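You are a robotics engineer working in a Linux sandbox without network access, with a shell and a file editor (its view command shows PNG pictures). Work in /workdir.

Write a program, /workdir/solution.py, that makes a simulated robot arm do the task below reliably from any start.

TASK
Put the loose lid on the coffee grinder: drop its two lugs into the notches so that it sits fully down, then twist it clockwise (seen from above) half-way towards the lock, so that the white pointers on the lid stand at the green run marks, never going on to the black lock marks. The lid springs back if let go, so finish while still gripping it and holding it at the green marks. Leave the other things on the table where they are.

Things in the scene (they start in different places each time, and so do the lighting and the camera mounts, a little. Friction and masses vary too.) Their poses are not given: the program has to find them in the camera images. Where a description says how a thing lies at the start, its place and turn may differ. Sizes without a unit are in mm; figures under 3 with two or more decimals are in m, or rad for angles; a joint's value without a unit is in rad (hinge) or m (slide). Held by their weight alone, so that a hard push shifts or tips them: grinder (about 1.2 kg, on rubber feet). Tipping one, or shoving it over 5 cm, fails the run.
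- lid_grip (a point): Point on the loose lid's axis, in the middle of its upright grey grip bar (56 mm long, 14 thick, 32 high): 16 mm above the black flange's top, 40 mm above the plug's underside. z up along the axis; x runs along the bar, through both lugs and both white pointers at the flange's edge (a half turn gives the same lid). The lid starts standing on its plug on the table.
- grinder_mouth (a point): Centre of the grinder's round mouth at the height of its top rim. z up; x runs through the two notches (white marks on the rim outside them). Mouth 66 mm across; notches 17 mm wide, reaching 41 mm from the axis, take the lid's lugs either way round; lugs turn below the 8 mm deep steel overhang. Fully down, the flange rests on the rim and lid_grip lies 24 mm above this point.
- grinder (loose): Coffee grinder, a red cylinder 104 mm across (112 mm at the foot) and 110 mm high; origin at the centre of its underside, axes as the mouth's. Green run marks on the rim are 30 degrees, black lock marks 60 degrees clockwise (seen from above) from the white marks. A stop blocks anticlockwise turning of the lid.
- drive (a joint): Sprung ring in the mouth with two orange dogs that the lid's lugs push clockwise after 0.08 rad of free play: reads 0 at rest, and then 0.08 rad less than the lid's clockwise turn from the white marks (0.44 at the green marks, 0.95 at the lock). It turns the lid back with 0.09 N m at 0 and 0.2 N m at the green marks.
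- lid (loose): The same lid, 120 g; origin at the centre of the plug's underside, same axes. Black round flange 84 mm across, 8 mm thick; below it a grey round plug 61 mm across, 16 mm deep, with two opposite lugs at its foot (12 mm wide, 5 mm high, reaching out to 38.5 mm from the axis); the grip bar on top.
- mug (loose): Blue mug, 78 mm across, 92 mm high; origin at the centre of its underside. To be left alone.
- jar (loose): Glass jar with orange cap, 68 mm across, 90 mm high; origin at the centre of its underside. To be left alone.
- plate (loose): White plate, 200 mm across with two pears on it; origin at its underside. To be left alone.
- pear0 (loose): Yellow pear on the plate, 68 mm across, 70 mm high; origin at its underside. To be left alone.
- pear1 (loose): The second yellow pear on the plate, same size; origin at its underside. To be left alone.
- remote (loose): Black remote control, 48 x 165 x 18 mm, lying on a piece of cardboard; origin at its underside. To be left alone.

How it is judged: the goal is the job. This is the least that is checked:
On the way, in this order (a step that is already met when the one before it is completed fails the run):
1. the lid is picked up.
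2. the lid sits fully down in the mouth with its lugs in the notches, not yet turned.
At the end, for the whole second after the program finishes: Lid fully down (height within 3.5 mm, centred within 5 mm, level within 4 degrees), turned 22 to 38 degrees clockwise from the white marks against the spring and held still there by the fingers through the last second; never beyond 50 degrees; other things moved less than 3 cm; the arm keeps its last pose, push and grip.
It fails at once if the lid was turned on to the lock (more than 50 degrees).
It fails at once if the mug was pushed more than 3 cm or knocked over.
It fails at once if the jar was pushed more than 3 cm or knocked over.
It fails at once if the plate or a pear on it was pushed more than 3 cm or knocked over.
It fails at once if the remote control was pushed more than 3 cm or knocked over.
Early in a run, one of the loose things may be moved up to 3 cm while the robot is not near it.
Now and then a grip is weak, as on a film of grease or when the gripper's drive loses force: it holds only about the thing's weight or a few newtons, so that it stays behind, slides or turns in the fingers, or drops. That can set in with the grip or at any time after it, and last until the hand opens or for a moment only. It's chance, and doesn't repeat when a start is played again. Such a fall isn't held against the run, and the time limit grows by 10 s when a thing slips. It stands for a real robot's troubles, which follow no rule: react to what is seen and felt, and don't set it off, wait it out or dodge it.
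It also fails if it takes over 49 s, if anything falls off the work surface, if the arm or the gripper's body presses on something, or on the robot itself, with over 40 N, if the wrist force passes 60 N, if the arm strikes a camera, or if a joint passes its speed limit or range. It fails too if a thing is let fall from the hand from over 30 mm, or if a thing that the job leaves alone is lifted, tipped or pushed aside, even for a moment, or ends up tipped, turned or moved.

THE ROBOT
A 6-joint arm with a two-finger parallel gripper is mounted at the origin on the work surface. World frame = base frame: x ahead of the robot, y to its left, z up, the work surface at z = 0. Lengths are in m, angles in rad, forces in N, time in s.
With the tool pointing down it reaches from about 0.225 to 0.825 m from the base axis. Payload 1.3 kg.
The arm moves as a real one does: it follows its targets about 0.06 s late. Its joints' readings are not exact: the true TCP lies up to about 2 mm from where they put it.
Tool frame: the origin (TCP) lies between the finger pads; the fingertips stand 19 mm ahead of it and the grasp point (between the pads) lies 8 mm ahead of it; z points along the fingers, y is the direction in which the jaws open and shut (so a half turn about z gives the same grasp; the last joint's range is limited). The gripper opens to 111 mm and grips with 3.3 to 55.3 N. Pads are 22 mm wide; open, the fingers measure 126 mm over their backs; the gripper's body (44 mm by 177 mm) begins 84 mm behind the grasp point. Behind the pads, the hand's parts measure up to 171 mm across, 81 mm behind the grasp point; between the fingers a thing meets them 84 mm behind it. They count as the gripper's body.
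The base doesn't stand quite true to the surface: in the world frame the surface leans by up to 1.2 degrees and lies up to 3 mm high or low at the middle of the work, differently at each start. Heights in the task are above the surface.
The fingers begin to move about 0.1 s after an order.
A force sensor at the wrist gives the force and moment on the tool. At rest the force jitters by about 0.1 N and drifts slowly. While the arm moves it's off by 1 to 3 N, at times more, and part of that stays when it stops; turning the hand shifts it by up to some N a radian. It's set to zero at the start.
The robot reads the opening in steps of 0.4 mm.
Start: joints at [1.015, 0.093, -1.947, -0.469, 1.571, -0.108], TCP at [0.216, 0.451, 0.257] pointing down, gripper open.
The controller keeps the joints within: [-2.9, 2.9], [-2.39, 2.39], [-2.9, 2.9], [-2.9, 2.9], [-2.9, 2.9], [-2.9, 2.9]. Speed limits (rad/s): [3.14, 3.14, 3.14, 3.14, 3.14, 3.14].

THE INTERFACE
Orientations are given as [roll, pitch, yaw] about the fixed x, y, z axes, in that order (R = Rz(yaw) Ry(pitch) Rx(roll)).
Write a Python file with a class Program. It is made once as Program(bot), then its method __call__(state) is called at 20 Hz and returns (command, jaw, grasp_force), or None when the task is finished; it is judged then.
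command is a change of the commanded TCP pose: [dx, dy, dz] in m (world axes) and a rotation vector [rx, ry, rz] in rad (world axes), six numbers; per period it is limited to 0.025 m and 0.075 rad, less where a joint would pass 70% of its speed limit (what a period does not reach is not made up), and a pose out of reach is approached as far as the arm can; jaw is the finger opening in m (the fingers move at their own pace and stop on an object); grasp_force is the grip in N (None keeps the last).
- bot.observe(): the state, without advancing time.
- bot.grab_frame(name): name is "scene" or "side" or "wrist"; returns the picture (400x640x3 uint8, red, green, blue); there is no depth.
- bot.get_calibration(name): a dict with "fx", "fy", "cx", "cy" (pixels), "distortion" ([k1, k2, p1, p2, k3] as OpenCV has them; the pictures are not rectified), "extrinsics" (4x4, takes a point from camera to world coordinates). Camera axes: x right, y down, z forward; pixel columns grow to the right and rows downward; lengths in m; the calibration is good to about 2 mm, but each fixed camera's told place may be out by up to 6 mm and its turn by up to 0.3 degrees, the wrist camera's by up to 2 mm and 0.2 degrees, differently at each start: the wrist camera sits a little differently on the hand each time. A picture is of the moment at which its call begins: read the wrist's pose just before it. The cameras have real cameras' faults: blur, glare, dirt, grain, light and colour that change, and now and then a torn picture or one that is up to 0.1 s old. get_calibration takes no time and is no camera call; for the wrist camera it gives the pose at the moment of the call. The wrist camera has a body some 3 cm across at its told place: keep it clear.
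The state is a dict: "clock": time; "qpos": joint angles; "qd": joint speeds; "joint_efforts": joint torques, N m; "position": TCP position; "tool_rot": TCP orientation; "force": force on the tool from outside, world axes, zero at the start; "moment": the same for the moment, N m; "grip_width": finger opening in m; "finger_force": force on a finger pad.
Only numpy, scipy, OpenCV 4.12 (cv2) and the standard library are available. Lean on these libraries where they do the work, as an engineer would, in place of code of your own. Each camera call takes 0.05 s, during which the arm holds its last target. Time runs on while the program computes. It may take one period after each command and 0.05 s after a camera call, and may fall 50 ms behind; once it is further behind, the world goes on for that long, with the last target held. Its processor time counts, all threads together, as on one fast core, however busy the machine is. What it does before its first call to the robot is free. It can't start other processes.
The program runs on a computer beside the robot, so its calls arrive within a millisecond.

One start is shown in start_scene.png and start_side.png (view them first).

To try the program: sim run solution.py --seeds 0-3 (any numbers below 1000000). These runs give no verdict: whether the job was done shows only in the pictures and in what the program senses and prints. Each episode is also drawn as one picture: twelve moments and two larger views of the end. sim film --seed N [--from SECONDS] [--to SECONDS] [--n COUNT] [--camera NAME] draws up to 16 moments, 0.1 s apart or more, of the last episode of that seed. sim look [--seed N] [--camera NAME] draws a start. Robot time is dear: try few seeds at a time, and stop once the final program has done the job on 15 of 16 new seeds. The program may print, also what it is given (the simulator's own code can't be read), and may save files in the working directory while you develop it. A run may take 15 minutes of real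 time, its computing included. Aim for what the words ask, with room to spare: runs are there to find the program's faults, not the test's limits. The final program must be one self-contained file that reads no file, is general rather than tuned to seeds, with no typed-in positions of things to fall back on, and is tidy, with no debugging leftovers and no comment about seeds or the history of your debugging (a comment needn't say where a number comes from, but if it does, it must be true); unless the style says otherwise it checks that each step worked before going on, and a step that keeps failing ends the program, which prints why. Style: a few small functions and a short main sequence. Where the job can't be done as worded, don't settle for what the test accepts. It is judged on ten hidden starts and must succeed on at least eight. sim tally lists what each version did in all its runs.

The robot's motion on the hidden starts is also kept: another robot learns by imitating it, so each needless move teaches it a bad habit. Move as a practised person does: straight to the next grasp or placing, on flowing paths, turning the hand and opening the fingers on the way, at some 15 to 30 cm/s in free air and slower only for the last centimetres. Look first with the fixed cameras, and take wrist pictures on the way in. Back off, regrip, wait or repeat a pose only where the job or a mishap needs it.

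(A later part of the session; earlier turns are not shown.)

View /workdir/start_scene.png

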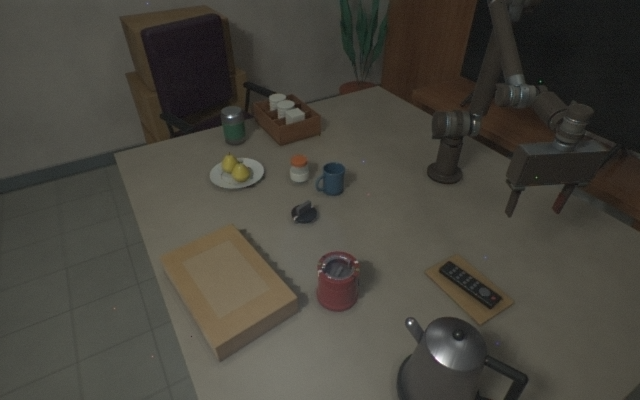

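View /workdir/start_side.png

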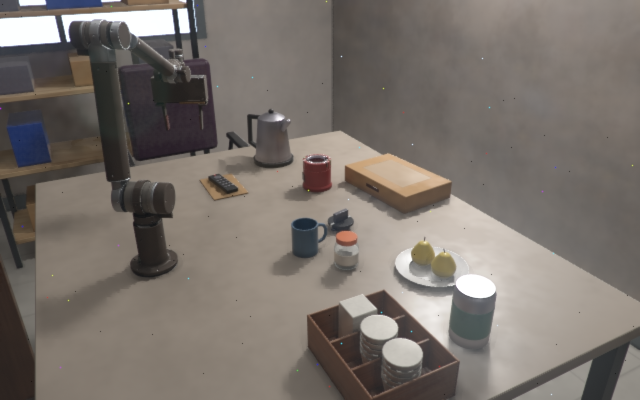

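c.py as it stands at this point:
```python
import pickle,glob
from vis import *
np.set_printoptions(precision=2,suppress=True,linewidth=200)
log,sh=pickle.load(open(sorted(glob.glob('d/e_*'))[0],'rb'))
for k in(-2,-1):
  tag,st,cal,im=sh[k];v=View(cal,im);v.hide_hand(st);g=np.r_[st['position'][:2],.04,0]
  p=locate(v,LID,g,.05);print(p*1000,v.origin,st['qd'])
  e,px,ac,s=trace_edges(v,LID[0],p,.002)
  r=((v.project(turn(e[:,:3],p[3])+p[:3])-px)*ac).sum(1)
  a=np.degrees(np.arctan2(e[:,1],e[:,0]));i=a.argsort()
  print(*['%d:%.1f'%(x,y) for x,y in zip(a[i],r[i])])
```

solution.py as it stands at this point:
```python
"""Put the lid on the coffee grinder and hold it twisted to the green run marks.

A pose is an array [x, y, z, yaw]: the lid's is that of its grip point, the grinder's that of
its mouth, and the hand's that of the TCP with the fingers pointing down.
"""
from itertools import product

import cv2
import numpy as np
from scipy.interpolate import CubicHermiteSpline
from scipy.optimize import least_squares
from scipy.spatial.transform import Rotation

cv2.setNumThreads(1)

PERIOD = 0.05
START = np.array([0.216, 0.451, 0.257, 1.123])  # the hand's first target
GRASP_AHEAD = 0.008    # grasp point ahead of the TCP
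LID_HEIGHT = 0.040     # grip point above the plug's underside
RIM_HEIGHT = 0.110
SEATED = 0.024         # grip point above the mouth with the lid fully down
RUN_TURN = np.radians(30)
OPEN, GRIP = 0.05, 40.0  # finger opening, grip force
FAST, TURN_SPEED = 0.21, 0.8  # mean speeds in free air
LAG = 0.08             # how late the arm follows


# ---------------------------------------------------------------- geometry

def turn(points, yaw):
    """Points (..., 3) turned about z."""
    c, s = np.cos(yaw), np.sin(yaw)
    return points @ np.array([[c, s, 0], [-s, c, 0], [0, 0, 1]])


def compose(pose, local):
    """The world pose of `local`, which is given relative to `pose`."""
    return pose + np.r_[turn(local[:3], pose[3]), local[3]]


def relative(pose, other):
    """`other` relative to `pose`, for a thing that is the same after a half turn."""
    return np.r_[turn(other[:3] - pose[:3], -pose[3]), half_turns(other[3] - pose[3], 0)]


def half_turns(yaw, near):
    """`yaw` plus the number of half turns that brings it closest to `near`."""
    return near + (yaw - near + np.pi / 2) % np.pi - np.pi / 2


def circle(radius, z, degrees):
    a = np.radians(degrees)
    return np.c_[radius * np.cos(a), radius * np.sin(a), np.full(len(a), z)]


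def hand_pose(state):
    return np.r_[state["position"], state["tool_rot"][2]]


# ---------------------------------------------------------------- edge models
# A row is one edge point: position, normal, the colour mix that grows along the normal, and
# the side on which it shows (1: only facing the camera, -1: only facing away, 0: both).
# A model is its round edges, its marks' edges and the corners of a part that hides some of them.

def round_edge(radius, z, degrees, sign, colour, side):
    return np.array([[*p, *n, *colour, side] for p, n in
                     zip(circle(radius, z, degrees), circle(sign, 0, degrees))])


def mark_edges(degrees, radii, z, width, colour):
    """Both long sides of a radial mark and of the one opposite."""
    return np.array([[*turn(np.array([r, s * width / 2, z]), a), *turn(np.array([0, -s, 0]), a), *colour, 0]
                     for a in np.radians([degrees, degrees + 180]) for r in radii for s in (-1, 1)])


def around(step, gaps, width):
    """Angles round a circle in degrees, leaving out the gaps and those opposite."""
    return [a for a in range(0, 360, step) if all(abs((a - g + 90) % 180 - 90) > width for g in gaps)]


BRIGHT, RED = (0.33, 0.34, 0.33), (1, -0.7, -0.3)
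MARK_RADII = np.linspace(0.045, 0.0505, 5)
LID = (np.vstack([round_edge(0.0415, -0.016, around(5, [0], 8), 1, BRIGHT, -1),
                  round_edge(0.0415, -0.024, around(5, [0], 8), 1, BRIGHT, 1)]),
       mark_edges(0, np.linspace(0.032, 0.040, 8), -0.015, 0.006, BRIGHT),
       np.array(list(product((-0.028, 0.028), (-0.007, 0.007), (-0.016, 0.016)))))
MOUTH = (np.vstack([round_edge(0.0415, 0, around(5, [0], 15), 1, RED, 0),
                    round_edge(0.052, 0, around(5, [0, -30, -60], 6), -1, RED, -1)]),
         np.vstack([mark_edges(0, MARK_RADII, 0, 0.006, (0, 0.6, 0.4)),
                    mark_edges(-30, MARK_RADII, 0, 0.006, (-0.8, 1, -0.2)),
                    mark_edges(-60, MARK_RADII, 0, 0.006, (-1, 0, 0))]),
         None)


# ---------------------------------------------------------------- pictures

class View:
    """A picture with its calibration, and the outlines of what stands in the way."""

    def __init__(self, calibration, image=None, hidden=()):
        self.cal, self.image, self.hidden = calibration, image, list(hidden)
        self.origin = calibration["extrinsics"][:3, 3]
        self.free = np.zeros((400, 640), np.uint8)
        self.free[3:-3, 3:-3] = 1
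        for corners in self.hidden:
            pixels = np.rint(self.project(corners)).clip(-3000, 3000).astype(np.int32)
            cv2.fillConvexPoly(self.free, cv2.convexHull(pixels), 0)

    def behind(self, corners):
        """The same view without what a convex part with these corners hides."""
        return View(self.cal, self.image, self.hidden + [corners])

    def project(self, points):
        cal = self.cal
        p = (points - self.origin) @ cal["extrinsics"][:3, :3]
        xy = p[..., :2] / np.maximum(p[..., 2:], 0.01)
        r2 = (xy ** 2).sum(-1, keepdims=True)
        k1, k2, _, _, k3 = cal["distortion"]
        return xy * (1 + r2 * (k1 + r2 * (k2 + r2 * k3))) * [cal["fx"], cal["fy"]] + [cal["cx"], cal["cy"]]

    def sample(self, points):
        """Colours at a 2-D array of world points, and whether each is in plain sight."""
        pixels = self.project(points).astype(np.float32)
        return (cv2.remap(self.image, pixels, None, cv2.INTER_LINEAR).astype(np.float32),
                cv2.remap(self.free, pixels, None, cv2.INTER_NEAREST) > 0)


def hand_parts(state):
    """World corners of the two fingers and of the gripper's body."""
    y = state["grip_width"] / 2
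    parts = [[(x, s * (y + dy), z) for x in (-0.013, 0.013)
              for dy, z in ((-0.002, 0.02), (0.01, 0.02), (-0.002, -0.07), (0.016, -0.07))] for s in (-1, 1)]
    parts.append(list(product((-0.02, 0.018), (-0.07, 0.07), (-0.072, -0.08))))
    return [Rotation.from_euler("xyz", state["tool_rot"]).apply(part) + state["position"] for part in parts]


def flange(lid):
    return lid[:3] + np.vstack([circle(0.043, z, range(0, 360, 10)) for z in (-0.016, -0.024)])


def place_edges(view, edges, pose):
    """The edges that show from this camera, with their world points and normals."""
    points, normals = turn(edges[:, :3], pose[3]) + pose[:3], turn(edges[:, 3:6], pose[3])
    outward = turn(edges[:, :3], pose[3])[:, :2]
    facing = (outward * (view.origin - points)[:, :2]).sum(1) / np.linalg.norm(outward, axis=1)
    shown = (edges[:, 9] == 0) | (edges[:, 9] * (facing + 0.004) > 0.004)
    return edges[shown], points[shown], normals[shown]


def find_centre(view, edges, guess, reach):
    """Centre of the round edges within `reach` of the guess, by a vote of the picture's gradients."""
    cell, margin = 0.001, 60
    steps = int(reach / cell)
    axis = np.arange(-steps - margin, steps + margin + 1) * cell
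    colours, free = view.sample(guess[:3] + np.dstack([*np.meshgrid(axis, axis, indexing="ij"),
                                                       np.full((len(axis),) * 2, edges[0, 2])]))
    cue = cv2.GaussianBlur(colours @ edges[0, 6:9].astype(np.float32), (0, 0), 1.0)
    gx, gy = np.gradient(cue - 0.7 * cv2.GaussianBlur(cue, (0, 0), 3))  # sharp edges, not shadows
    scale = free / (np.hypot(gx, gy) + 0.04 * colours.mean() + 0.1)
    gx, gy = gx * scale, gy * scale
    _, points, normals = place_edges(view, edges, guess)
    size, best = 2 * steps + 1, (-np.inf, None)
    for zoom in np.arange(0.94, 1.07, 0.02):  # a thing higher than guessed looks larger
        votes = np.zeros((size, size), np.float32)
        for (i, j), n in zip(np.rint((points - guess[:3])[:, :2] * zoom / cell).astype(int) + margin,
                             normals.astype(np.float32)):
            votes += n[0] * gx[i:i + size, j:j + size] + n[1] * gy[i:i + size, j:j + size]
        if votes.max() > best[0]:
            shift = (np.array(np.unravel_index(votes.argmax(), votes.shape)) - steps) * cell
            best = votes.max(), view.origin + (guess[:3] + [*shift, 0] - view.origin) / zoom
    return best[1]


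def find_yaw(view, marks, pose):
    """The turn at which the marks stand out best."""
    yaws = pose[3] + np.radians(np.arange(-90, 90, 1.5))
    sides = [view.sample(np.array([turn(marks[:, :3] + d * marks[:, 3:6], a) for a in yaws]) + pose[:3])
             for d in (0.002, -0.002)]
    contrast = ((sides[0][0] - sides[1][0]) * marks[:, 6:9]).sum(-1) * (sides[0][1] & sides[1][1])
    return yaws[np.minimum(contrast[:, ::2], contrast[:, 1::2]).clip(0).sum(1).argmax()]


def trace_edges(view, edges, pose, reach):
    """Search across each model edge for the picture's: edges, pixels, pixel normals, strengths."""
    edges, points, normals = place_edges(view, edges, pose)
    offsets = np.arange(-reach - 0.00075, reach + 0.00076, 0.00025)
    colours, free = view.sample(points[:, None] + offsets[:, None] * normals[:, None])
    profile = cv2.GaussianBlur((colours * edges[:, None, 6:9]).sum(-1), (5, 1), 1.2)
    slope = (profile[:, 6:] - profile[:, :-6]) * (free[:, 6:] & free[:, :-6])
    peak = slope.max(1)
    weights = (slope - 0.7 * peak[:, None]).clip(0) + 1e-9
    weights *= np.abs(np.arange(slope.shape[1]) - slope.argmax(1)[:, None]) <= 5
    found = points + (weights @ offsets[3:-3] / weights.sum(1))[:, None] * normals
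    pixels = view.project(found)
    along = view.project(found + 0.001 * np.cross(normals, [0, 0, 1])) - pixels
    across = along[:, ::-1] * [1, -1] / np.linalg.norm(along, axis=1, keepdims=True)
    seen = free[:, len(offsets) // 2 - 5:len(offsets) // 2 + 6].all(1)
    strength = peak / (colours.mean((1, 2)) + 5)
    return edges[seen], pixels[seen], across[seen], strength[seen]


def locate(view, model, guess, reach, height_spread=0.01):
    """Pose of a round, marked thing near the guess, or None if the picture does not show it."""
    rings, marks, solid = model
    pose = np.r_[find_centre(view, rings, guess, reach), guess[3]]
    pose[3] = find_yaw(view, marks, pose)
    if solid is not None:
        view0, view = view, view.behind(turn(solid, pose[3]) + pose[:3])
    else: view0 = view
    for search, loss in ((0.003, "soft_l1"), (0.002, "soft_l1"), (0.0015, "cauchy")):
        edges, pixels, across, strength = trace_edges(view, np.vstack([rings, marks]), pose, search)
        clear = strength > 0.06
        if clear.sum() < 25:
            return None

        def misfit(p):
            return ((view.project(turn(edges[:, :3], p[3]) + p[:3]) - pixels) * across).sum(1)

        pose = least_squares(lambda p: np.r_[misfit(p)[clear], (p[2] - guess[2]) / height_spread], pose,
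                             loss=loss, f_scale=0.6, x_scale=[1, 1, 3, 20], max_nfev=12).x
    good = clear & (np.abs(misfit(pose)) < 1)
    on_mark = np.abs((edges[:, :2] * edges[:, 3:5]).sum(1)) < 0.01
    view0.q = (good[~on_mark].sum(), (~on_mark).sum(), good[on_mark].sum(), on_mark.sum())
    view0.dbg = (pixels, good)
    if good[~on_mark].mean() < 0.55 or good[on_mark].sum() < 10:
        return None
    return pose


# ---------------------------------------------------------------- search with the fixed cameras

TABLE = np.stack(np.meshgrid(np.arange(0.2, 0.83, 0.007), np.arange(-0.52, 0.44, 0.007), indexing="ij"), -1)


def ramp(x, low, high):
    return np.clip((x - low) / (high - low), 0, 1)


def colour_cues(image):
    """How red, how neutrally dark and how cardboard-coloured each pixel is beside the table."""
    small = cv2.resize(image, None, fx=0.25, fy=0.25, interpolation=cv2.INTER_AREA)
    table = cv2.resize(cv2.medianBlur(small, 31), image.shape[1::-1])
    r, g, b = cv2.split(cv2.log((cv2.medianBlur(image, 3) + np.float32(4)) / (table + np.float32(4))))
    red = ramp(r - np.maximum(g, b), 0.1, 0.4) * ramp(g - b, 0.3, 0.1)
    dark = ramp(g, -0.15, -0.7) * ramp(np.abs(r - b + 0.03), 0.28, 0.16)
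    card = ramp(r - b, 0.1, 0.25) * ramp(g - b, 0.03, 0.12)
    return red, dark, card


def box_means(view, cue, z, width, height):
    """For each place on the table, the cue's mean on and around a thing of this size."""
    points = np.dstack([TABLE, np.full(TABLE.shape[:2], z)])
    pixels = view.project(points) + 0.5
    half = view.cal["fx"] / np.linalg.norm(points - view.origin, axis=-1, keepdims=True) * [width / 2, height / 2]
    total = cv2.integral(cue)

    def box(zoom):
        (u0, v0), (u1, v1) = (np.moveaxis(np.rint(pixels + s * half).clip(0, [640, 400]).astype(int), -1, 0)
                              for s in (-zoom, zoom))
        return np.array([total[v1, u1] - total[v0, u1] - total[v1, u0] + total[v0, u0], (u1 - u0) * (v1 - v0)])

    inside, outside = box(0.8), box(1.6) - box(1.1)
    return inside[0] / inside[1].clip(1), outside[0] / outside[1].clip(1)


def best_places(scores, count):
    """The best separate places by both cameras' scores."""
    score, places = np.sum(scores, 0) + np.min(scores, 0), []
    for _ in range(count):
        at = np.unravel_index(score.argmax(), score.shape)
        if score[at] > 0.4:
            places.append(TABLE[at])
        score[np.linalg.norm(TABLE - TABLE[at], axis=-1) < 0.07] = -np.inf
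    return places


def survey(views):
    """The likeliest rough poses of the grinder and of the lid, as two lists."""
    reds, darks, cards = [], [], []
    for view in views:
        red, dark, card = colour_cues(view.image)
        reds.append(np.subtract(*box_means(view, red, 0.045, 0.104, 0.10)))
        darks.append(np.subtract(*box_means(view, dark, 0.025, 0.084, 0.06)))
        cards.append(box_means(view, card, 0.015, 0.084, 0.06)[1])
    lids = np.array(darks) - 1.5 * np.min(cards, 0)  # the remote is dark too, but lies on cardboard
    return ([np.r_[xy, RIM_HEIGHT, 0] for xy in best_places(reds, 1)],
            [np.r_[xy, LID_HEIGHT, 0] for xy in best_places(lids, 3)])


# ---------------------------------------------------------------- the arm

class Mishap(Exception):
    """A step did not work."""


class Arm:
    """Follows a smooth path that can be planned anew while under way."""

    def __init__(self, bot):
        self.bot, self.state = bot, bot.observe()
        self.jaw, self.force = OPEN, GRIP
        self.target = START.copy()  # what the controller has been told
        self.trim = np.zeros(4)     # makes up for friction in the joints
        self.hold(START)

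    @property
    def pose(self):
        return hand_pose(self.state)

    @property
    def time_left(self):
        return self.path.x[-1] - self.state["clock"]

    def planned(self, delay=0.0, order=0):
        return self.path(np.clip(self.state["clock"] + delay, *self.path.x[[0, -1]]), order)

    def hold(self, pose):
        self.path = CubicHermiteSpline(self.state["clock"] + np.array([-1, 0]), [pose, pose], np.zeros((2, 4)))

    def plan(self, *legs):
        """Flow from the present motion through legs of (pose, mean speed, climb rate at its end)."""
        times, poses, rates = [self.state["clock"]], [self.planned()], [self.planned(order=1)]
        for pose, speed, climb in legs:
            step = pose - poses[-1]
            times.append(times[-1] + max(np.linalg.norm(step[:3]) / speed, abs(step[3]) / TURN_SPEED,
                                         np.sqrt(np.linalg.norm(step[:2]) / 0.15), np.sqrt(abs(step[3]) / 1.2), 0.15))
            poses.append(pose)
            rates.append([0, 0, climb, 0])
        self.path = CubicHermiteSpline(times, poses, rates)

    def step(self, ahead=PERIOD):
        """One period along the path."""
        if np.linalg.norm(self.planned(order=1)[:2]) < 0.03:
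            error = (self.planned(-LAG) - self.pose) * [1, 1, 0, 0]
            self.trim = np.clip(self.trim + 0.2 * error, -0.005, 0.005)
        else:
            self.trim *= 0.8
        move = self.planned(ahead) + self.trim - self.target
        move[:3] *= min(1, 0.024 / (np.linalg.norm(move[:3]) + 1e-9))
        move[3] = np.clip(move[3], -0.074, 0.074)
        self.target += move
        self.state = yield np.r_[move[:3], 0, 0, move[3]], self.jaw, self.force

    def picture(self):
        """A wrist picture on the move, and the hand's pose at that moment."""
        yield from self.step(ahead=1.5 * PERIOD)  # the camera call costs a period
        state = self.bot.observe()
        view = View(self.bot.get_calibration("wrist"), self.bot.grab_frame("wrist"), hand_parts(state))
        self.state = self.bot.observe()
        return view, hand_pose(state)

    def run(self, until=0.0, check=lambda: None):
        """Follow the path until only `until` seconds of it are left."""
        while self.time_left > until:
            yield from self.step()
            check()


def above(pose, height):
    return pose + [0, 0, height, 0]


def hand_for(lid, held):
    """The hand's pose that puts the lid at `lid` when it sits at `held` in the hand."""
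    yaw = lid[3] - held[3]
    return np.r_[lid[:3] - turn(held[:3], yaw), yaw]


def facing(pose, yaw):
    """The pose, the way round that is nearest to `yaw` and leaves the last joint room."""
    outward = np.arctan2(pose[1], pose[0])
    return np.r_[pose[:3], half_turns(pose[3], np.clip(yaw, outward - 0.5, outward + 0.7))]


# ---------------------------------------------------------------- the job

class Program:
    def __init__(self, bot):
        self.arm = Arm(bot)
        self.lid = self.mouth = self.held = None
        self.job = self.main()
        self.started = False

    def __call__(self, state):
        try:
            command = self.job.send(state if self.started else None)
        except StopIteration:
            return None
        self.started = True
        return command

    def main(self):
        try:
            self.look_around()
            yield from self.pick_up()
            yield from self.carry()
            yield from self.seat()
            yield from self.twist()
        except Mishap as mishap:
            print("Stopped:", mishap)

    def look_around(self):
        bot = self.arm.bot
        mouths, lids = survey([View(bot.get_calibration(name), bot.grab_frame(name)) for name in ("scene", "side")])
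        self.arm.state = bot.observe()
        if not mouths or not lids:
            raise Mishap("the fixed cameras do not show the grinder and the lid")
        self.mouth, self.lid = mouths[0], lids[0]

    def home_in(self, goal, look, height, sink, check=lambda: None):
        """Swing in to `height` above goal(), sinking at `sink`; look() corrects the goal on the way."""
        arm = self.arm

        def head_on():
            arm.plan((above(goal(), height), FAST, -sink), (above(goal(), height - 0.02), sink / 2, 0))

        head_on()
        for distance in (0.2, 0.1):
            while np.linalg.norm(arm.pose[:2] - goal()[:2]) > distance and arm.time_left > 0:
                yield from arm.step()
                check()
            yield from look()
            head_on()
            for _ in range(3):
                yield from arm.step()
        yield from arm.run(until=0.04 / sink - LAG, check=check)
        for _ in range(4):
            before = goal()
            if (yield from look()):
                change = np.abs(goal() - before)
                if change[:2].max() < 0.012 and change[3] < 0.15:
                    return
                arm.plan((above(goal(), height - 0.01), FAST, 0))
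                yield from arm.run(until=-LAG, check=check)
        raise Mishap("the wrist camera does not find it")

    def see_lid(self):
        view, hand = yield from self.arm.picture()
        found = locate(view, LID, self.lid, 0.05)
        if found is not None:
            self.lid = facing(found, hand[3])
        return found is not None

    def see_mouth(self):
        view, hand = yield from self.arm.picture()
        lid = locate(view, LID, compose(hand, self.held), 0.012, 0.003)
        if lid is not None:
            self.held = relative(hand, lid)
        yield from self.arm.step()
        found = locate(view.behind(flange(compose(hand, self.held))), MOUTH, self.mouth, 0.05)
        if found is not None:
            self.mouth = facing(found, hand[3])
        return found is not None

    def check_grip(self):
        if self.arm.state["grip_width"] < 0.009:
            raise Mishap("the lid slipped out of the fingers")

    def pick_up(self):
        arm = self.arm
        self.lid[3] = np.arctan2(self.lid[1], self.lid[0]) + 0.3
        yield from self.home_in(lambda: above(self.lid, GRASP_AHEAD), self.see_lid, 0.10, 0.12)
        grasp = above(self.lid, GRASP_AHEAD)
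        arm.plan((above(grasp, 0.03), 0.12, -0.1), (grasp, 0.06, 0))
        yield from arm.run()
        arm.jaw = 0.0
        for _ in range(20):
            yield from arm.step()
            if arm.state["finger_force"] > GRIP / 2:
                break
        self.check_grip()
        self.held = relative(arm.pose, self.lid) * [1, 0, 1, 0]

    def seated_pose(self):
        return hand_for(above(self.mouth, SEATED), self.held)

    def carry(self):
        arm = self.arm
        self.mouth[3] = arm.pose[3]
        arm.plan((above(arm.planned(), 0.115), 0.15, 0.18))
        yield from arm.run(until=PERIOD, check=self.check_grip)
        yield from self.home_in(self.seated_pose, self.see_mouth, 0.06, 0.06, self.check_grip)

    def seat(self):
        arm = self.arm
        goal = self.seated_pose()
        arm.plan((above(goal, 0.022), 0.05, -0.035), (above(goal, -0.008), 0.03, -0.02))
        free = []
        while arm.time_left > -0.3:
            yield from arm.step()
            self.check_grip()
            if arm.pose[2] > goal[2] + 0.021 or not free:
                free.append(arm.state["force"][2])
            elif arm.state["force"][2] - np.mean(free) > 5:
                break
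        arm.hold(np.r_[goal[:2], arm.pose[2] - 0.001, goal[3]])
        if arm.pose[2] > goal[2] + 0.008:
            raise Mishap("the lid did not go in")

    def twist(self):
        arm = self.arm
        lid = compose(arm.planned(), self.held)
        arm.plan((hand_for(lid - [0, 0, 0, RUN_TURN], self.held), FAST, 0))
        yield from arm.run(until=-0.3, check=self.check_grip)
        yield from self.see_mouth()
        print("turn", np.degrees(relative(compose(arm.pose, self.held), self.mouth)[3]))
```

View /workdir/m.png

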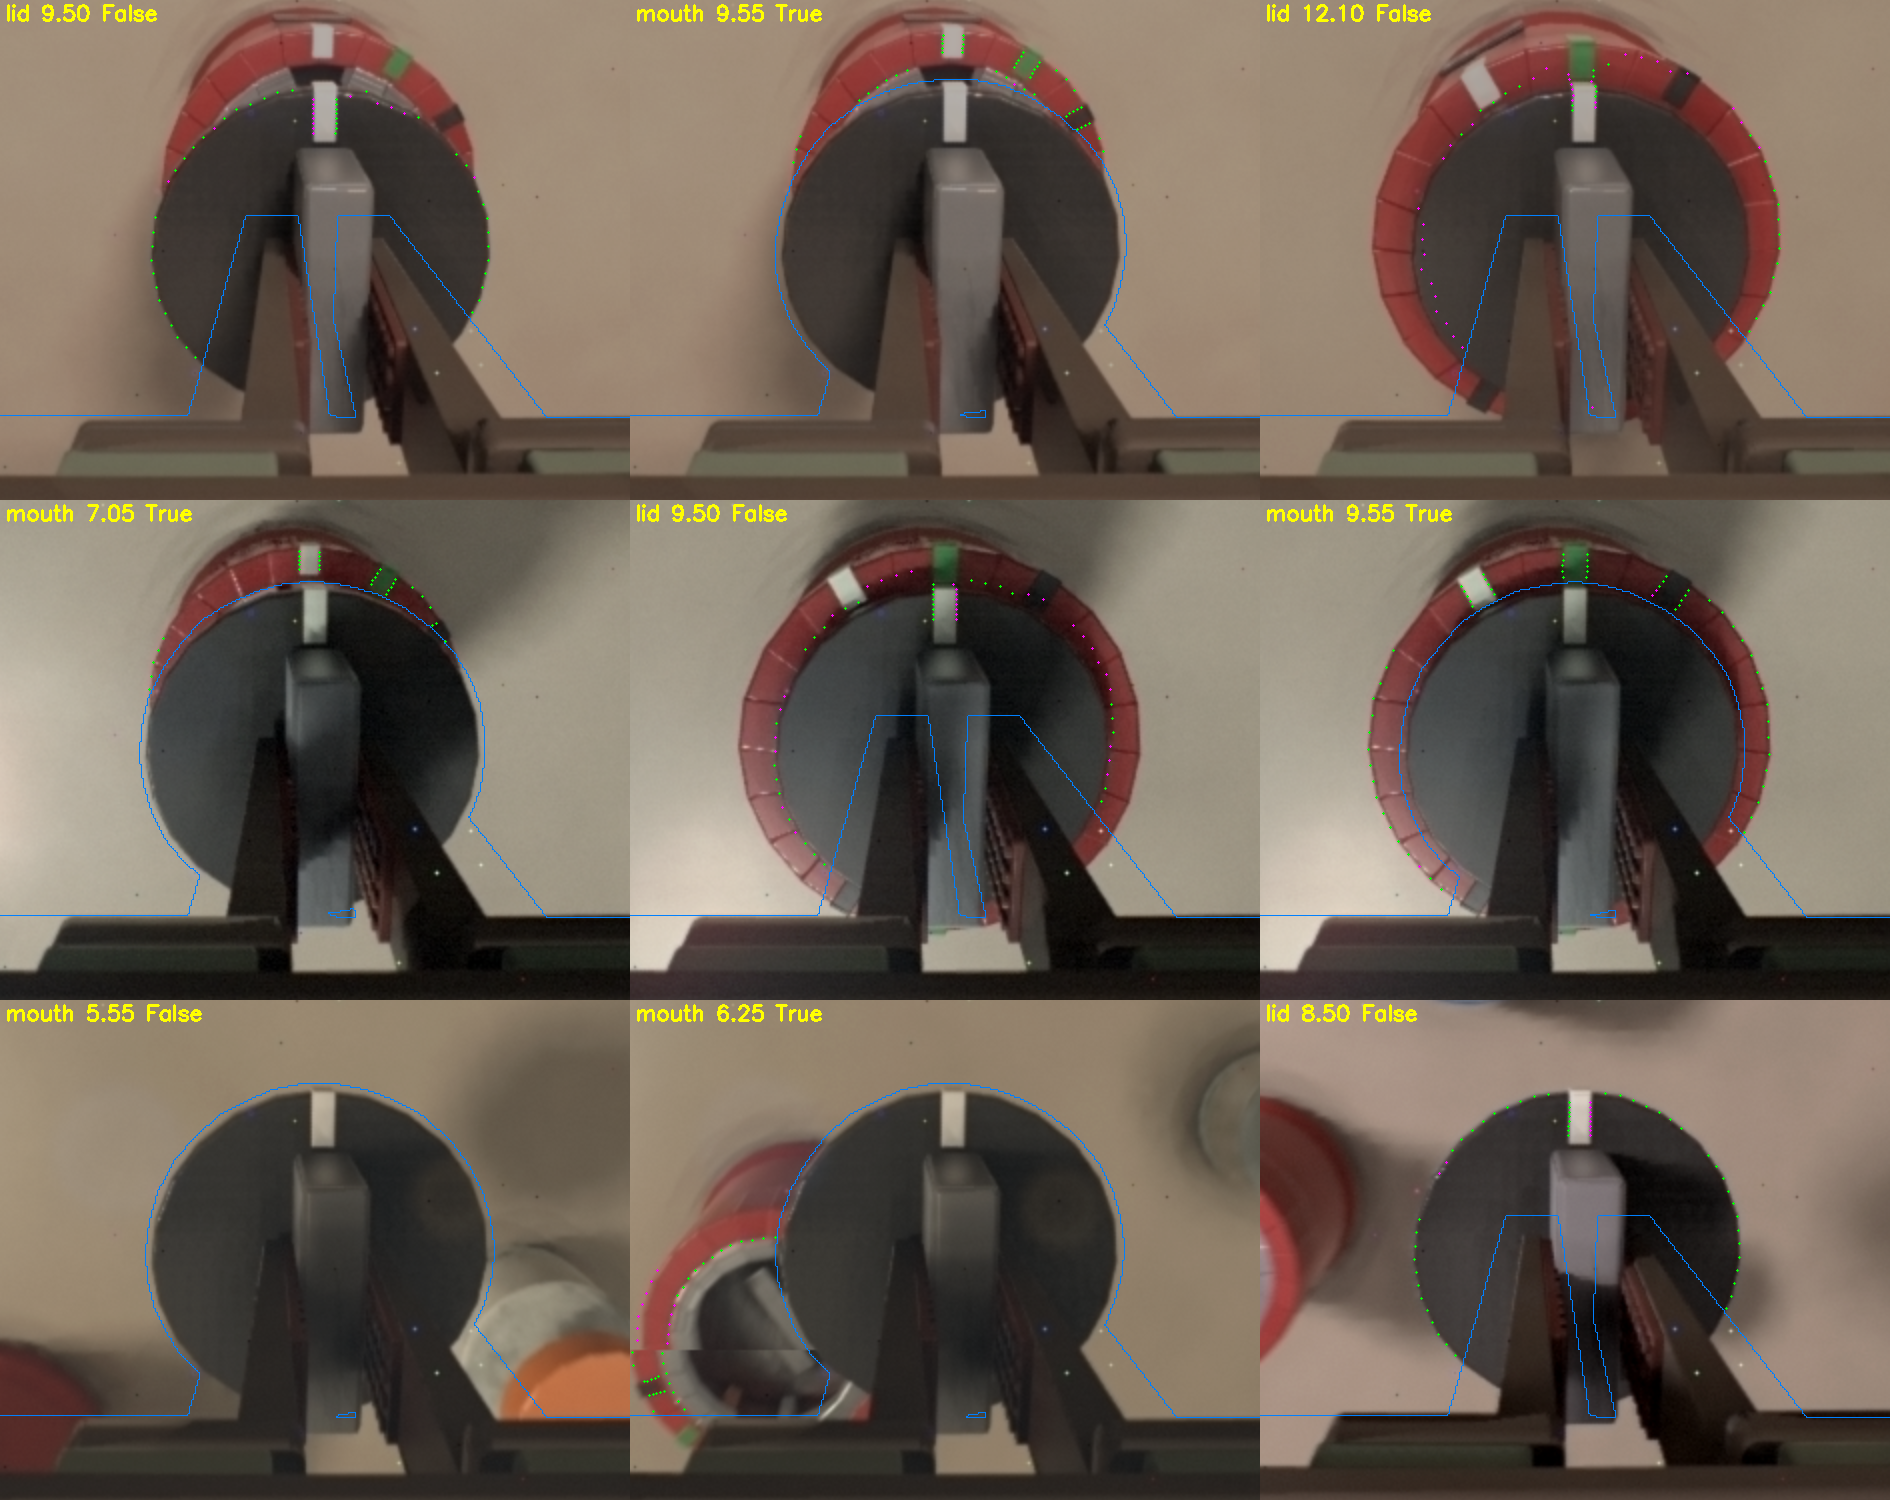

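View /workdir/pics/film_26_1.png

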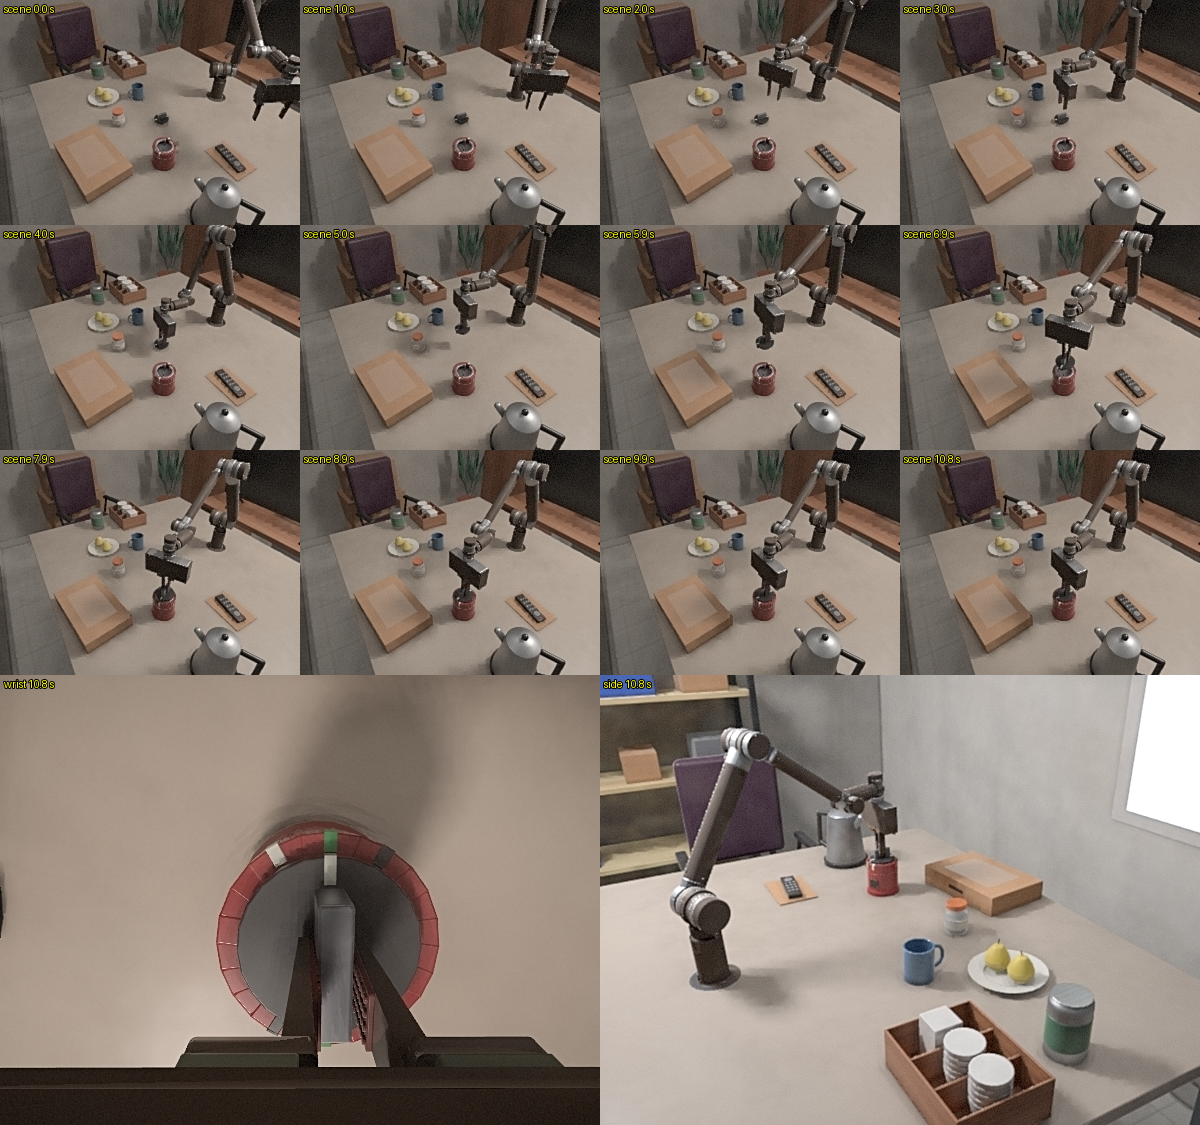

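```bash
cd /workdir; sed -i 's/-0.015, 0.006, BRIGHT/-0.015, 0.0052, BRIGHT/; s/1, BRIGHT, -1)/1, (0.9, 0.1, 0), -1)/; s/1, BRIGHT, 1)/1, (0.9, 0.1, 0), 1)/' solution.py
cat > c.py <<'E'
import pickle,glob,time
exec(open('solution.py').read())
np.set_printoptions(precision=0,suppress=True,linewidth=200)
def rect(v,c,z,h=.065,n=150):
    a=np.linspace(h,-h,n); X,Y=np.meshgrid(a+c[0],a+c[1],indexing='ij')
    r=v.sample(np.dstack([X,Y,X*0+z]))[0][...,::-1]
    return np.clip(r*130/r.mean(),0,255).astype(np.uint8)
o=[]
for f in sorted(glob.glob('d/p_*')):
    d=pickle.load(open(f,'rb'));V=[View(*d[n]) for n in('scene','side')]
    g,l=survey(V);row=[]
    for M,p in((MOUTH,g[0]),(LID,l[0])):
        for v in V:
            q=np.r_[find_centre(v,M[0],p,.045),0];y=find_yaw(v,M[1],q)
            print((q-p)[:3]*1e3,round(y*57.3),end=' | ')
            x=rect(v,q,q[2]+M[1][0,2])
            for s in(1,-1): cv2.line(x,(int(75-s*62*np.sin(y)),int(75-s*62*np.cos(y))),(int(75-s*75*np.sin(y)),int(75-s*75*np.cos(y))),(0,255,255),2)
            row.append(x)
    print();o.append(np.hstack(row))
o+=[o[0]*0]*2
cv2.imwrite('m.png',np.vstack([np.hstack(o[i:i+3]) for i in range(0,18,3)]))
E
python3 c.py
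```

View /workdir/m.png

```text
[-23. -33. -14.] 32 | [-10. -14. -14.] 30 | [ 5. 17. 15.] -3 | [  7.  36. -47.] -56 | 
[-19. -29.  -0.] -33 | [ -5. -14.  -0.] -33 | [-0. 11. 16.] 66 | [-36. -60.  27.] 68 | 
[-20. -30. -15.] -27 | [ -4. -11.  -0.] -29 | [11. 35. 31.] -6 | [ 30.  54. -47.] 14 | 
[-21. -28. -15.] 5 | [ -7.  -6. -13.] 5 | [17. 51. 31.] -32 | [-43. -54.  27.] -8 | 
[-22. -37. -15.] -14 | [ 22.  59. -27.] -86 | [ 2. 18. 16.] 18 | [-28. -26.  14.] 21 | 
[-13. -44. -15.] -27 | [ 11.   7. -14.] -29 | [26. 37. 30.] -23 | [ 18.  37. -32.] 8 | 
[-27. -38. -15.] -8 | [-8. -7. -0.] -11 | [-1. 14. 16.] 8 | [-45. -55.  28.] -17 | 
[-17. -27. -14.] 20 | [ -7.   3. -14.] 18 | [21. 21. 15.] 68 | [-13. -35.  15.] 69 | 
[-22. -35. -15.] -20 | [ 10.  33. -13.] -50 | [11. 20. 15.] 32 | [-33. -60.  27.] 77 | 
[  0. -13.  14.] 15 | [ -1.  18. -29.] 17 | [23. 64. 43.] 41 | [-27. -33.  15.] 41 | 
[-12. -37. -15.] -24 | [ 12.  19. -14.] -26 | [-21. -55. -33.] 59 | [-23. -43.  15.] 20 | 
[-12. -35. -15.] -32 | [ 11.  13. -14.] -32 | [-23. -46. -50.] -2 | [ 15.  28. -32.] 2 | 
[-10. -22.  -0.] -17 | [  6.  17. -14.] 59 | [40. 48. 45.] -23 | [ 21.  50. -48.] 5 | 
[-13. -32. -15.] -23 | [ -7.   9. -14.] -21 | [-18. -53. -51.] 6 | [ 23.  43. -48.] -57 | 
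[-29. -35. -15.] -32 | [ -9.  -1. -13.] -33 | [ 8. 26. 16.] 78 | [-39. -65.  28.] 78 | 
[-22. -21. -15.] 24 | [ -0.  33. -28.] 26 | [11. 28. 15.] 32 | [-24. -32.  14.] 33 |
```

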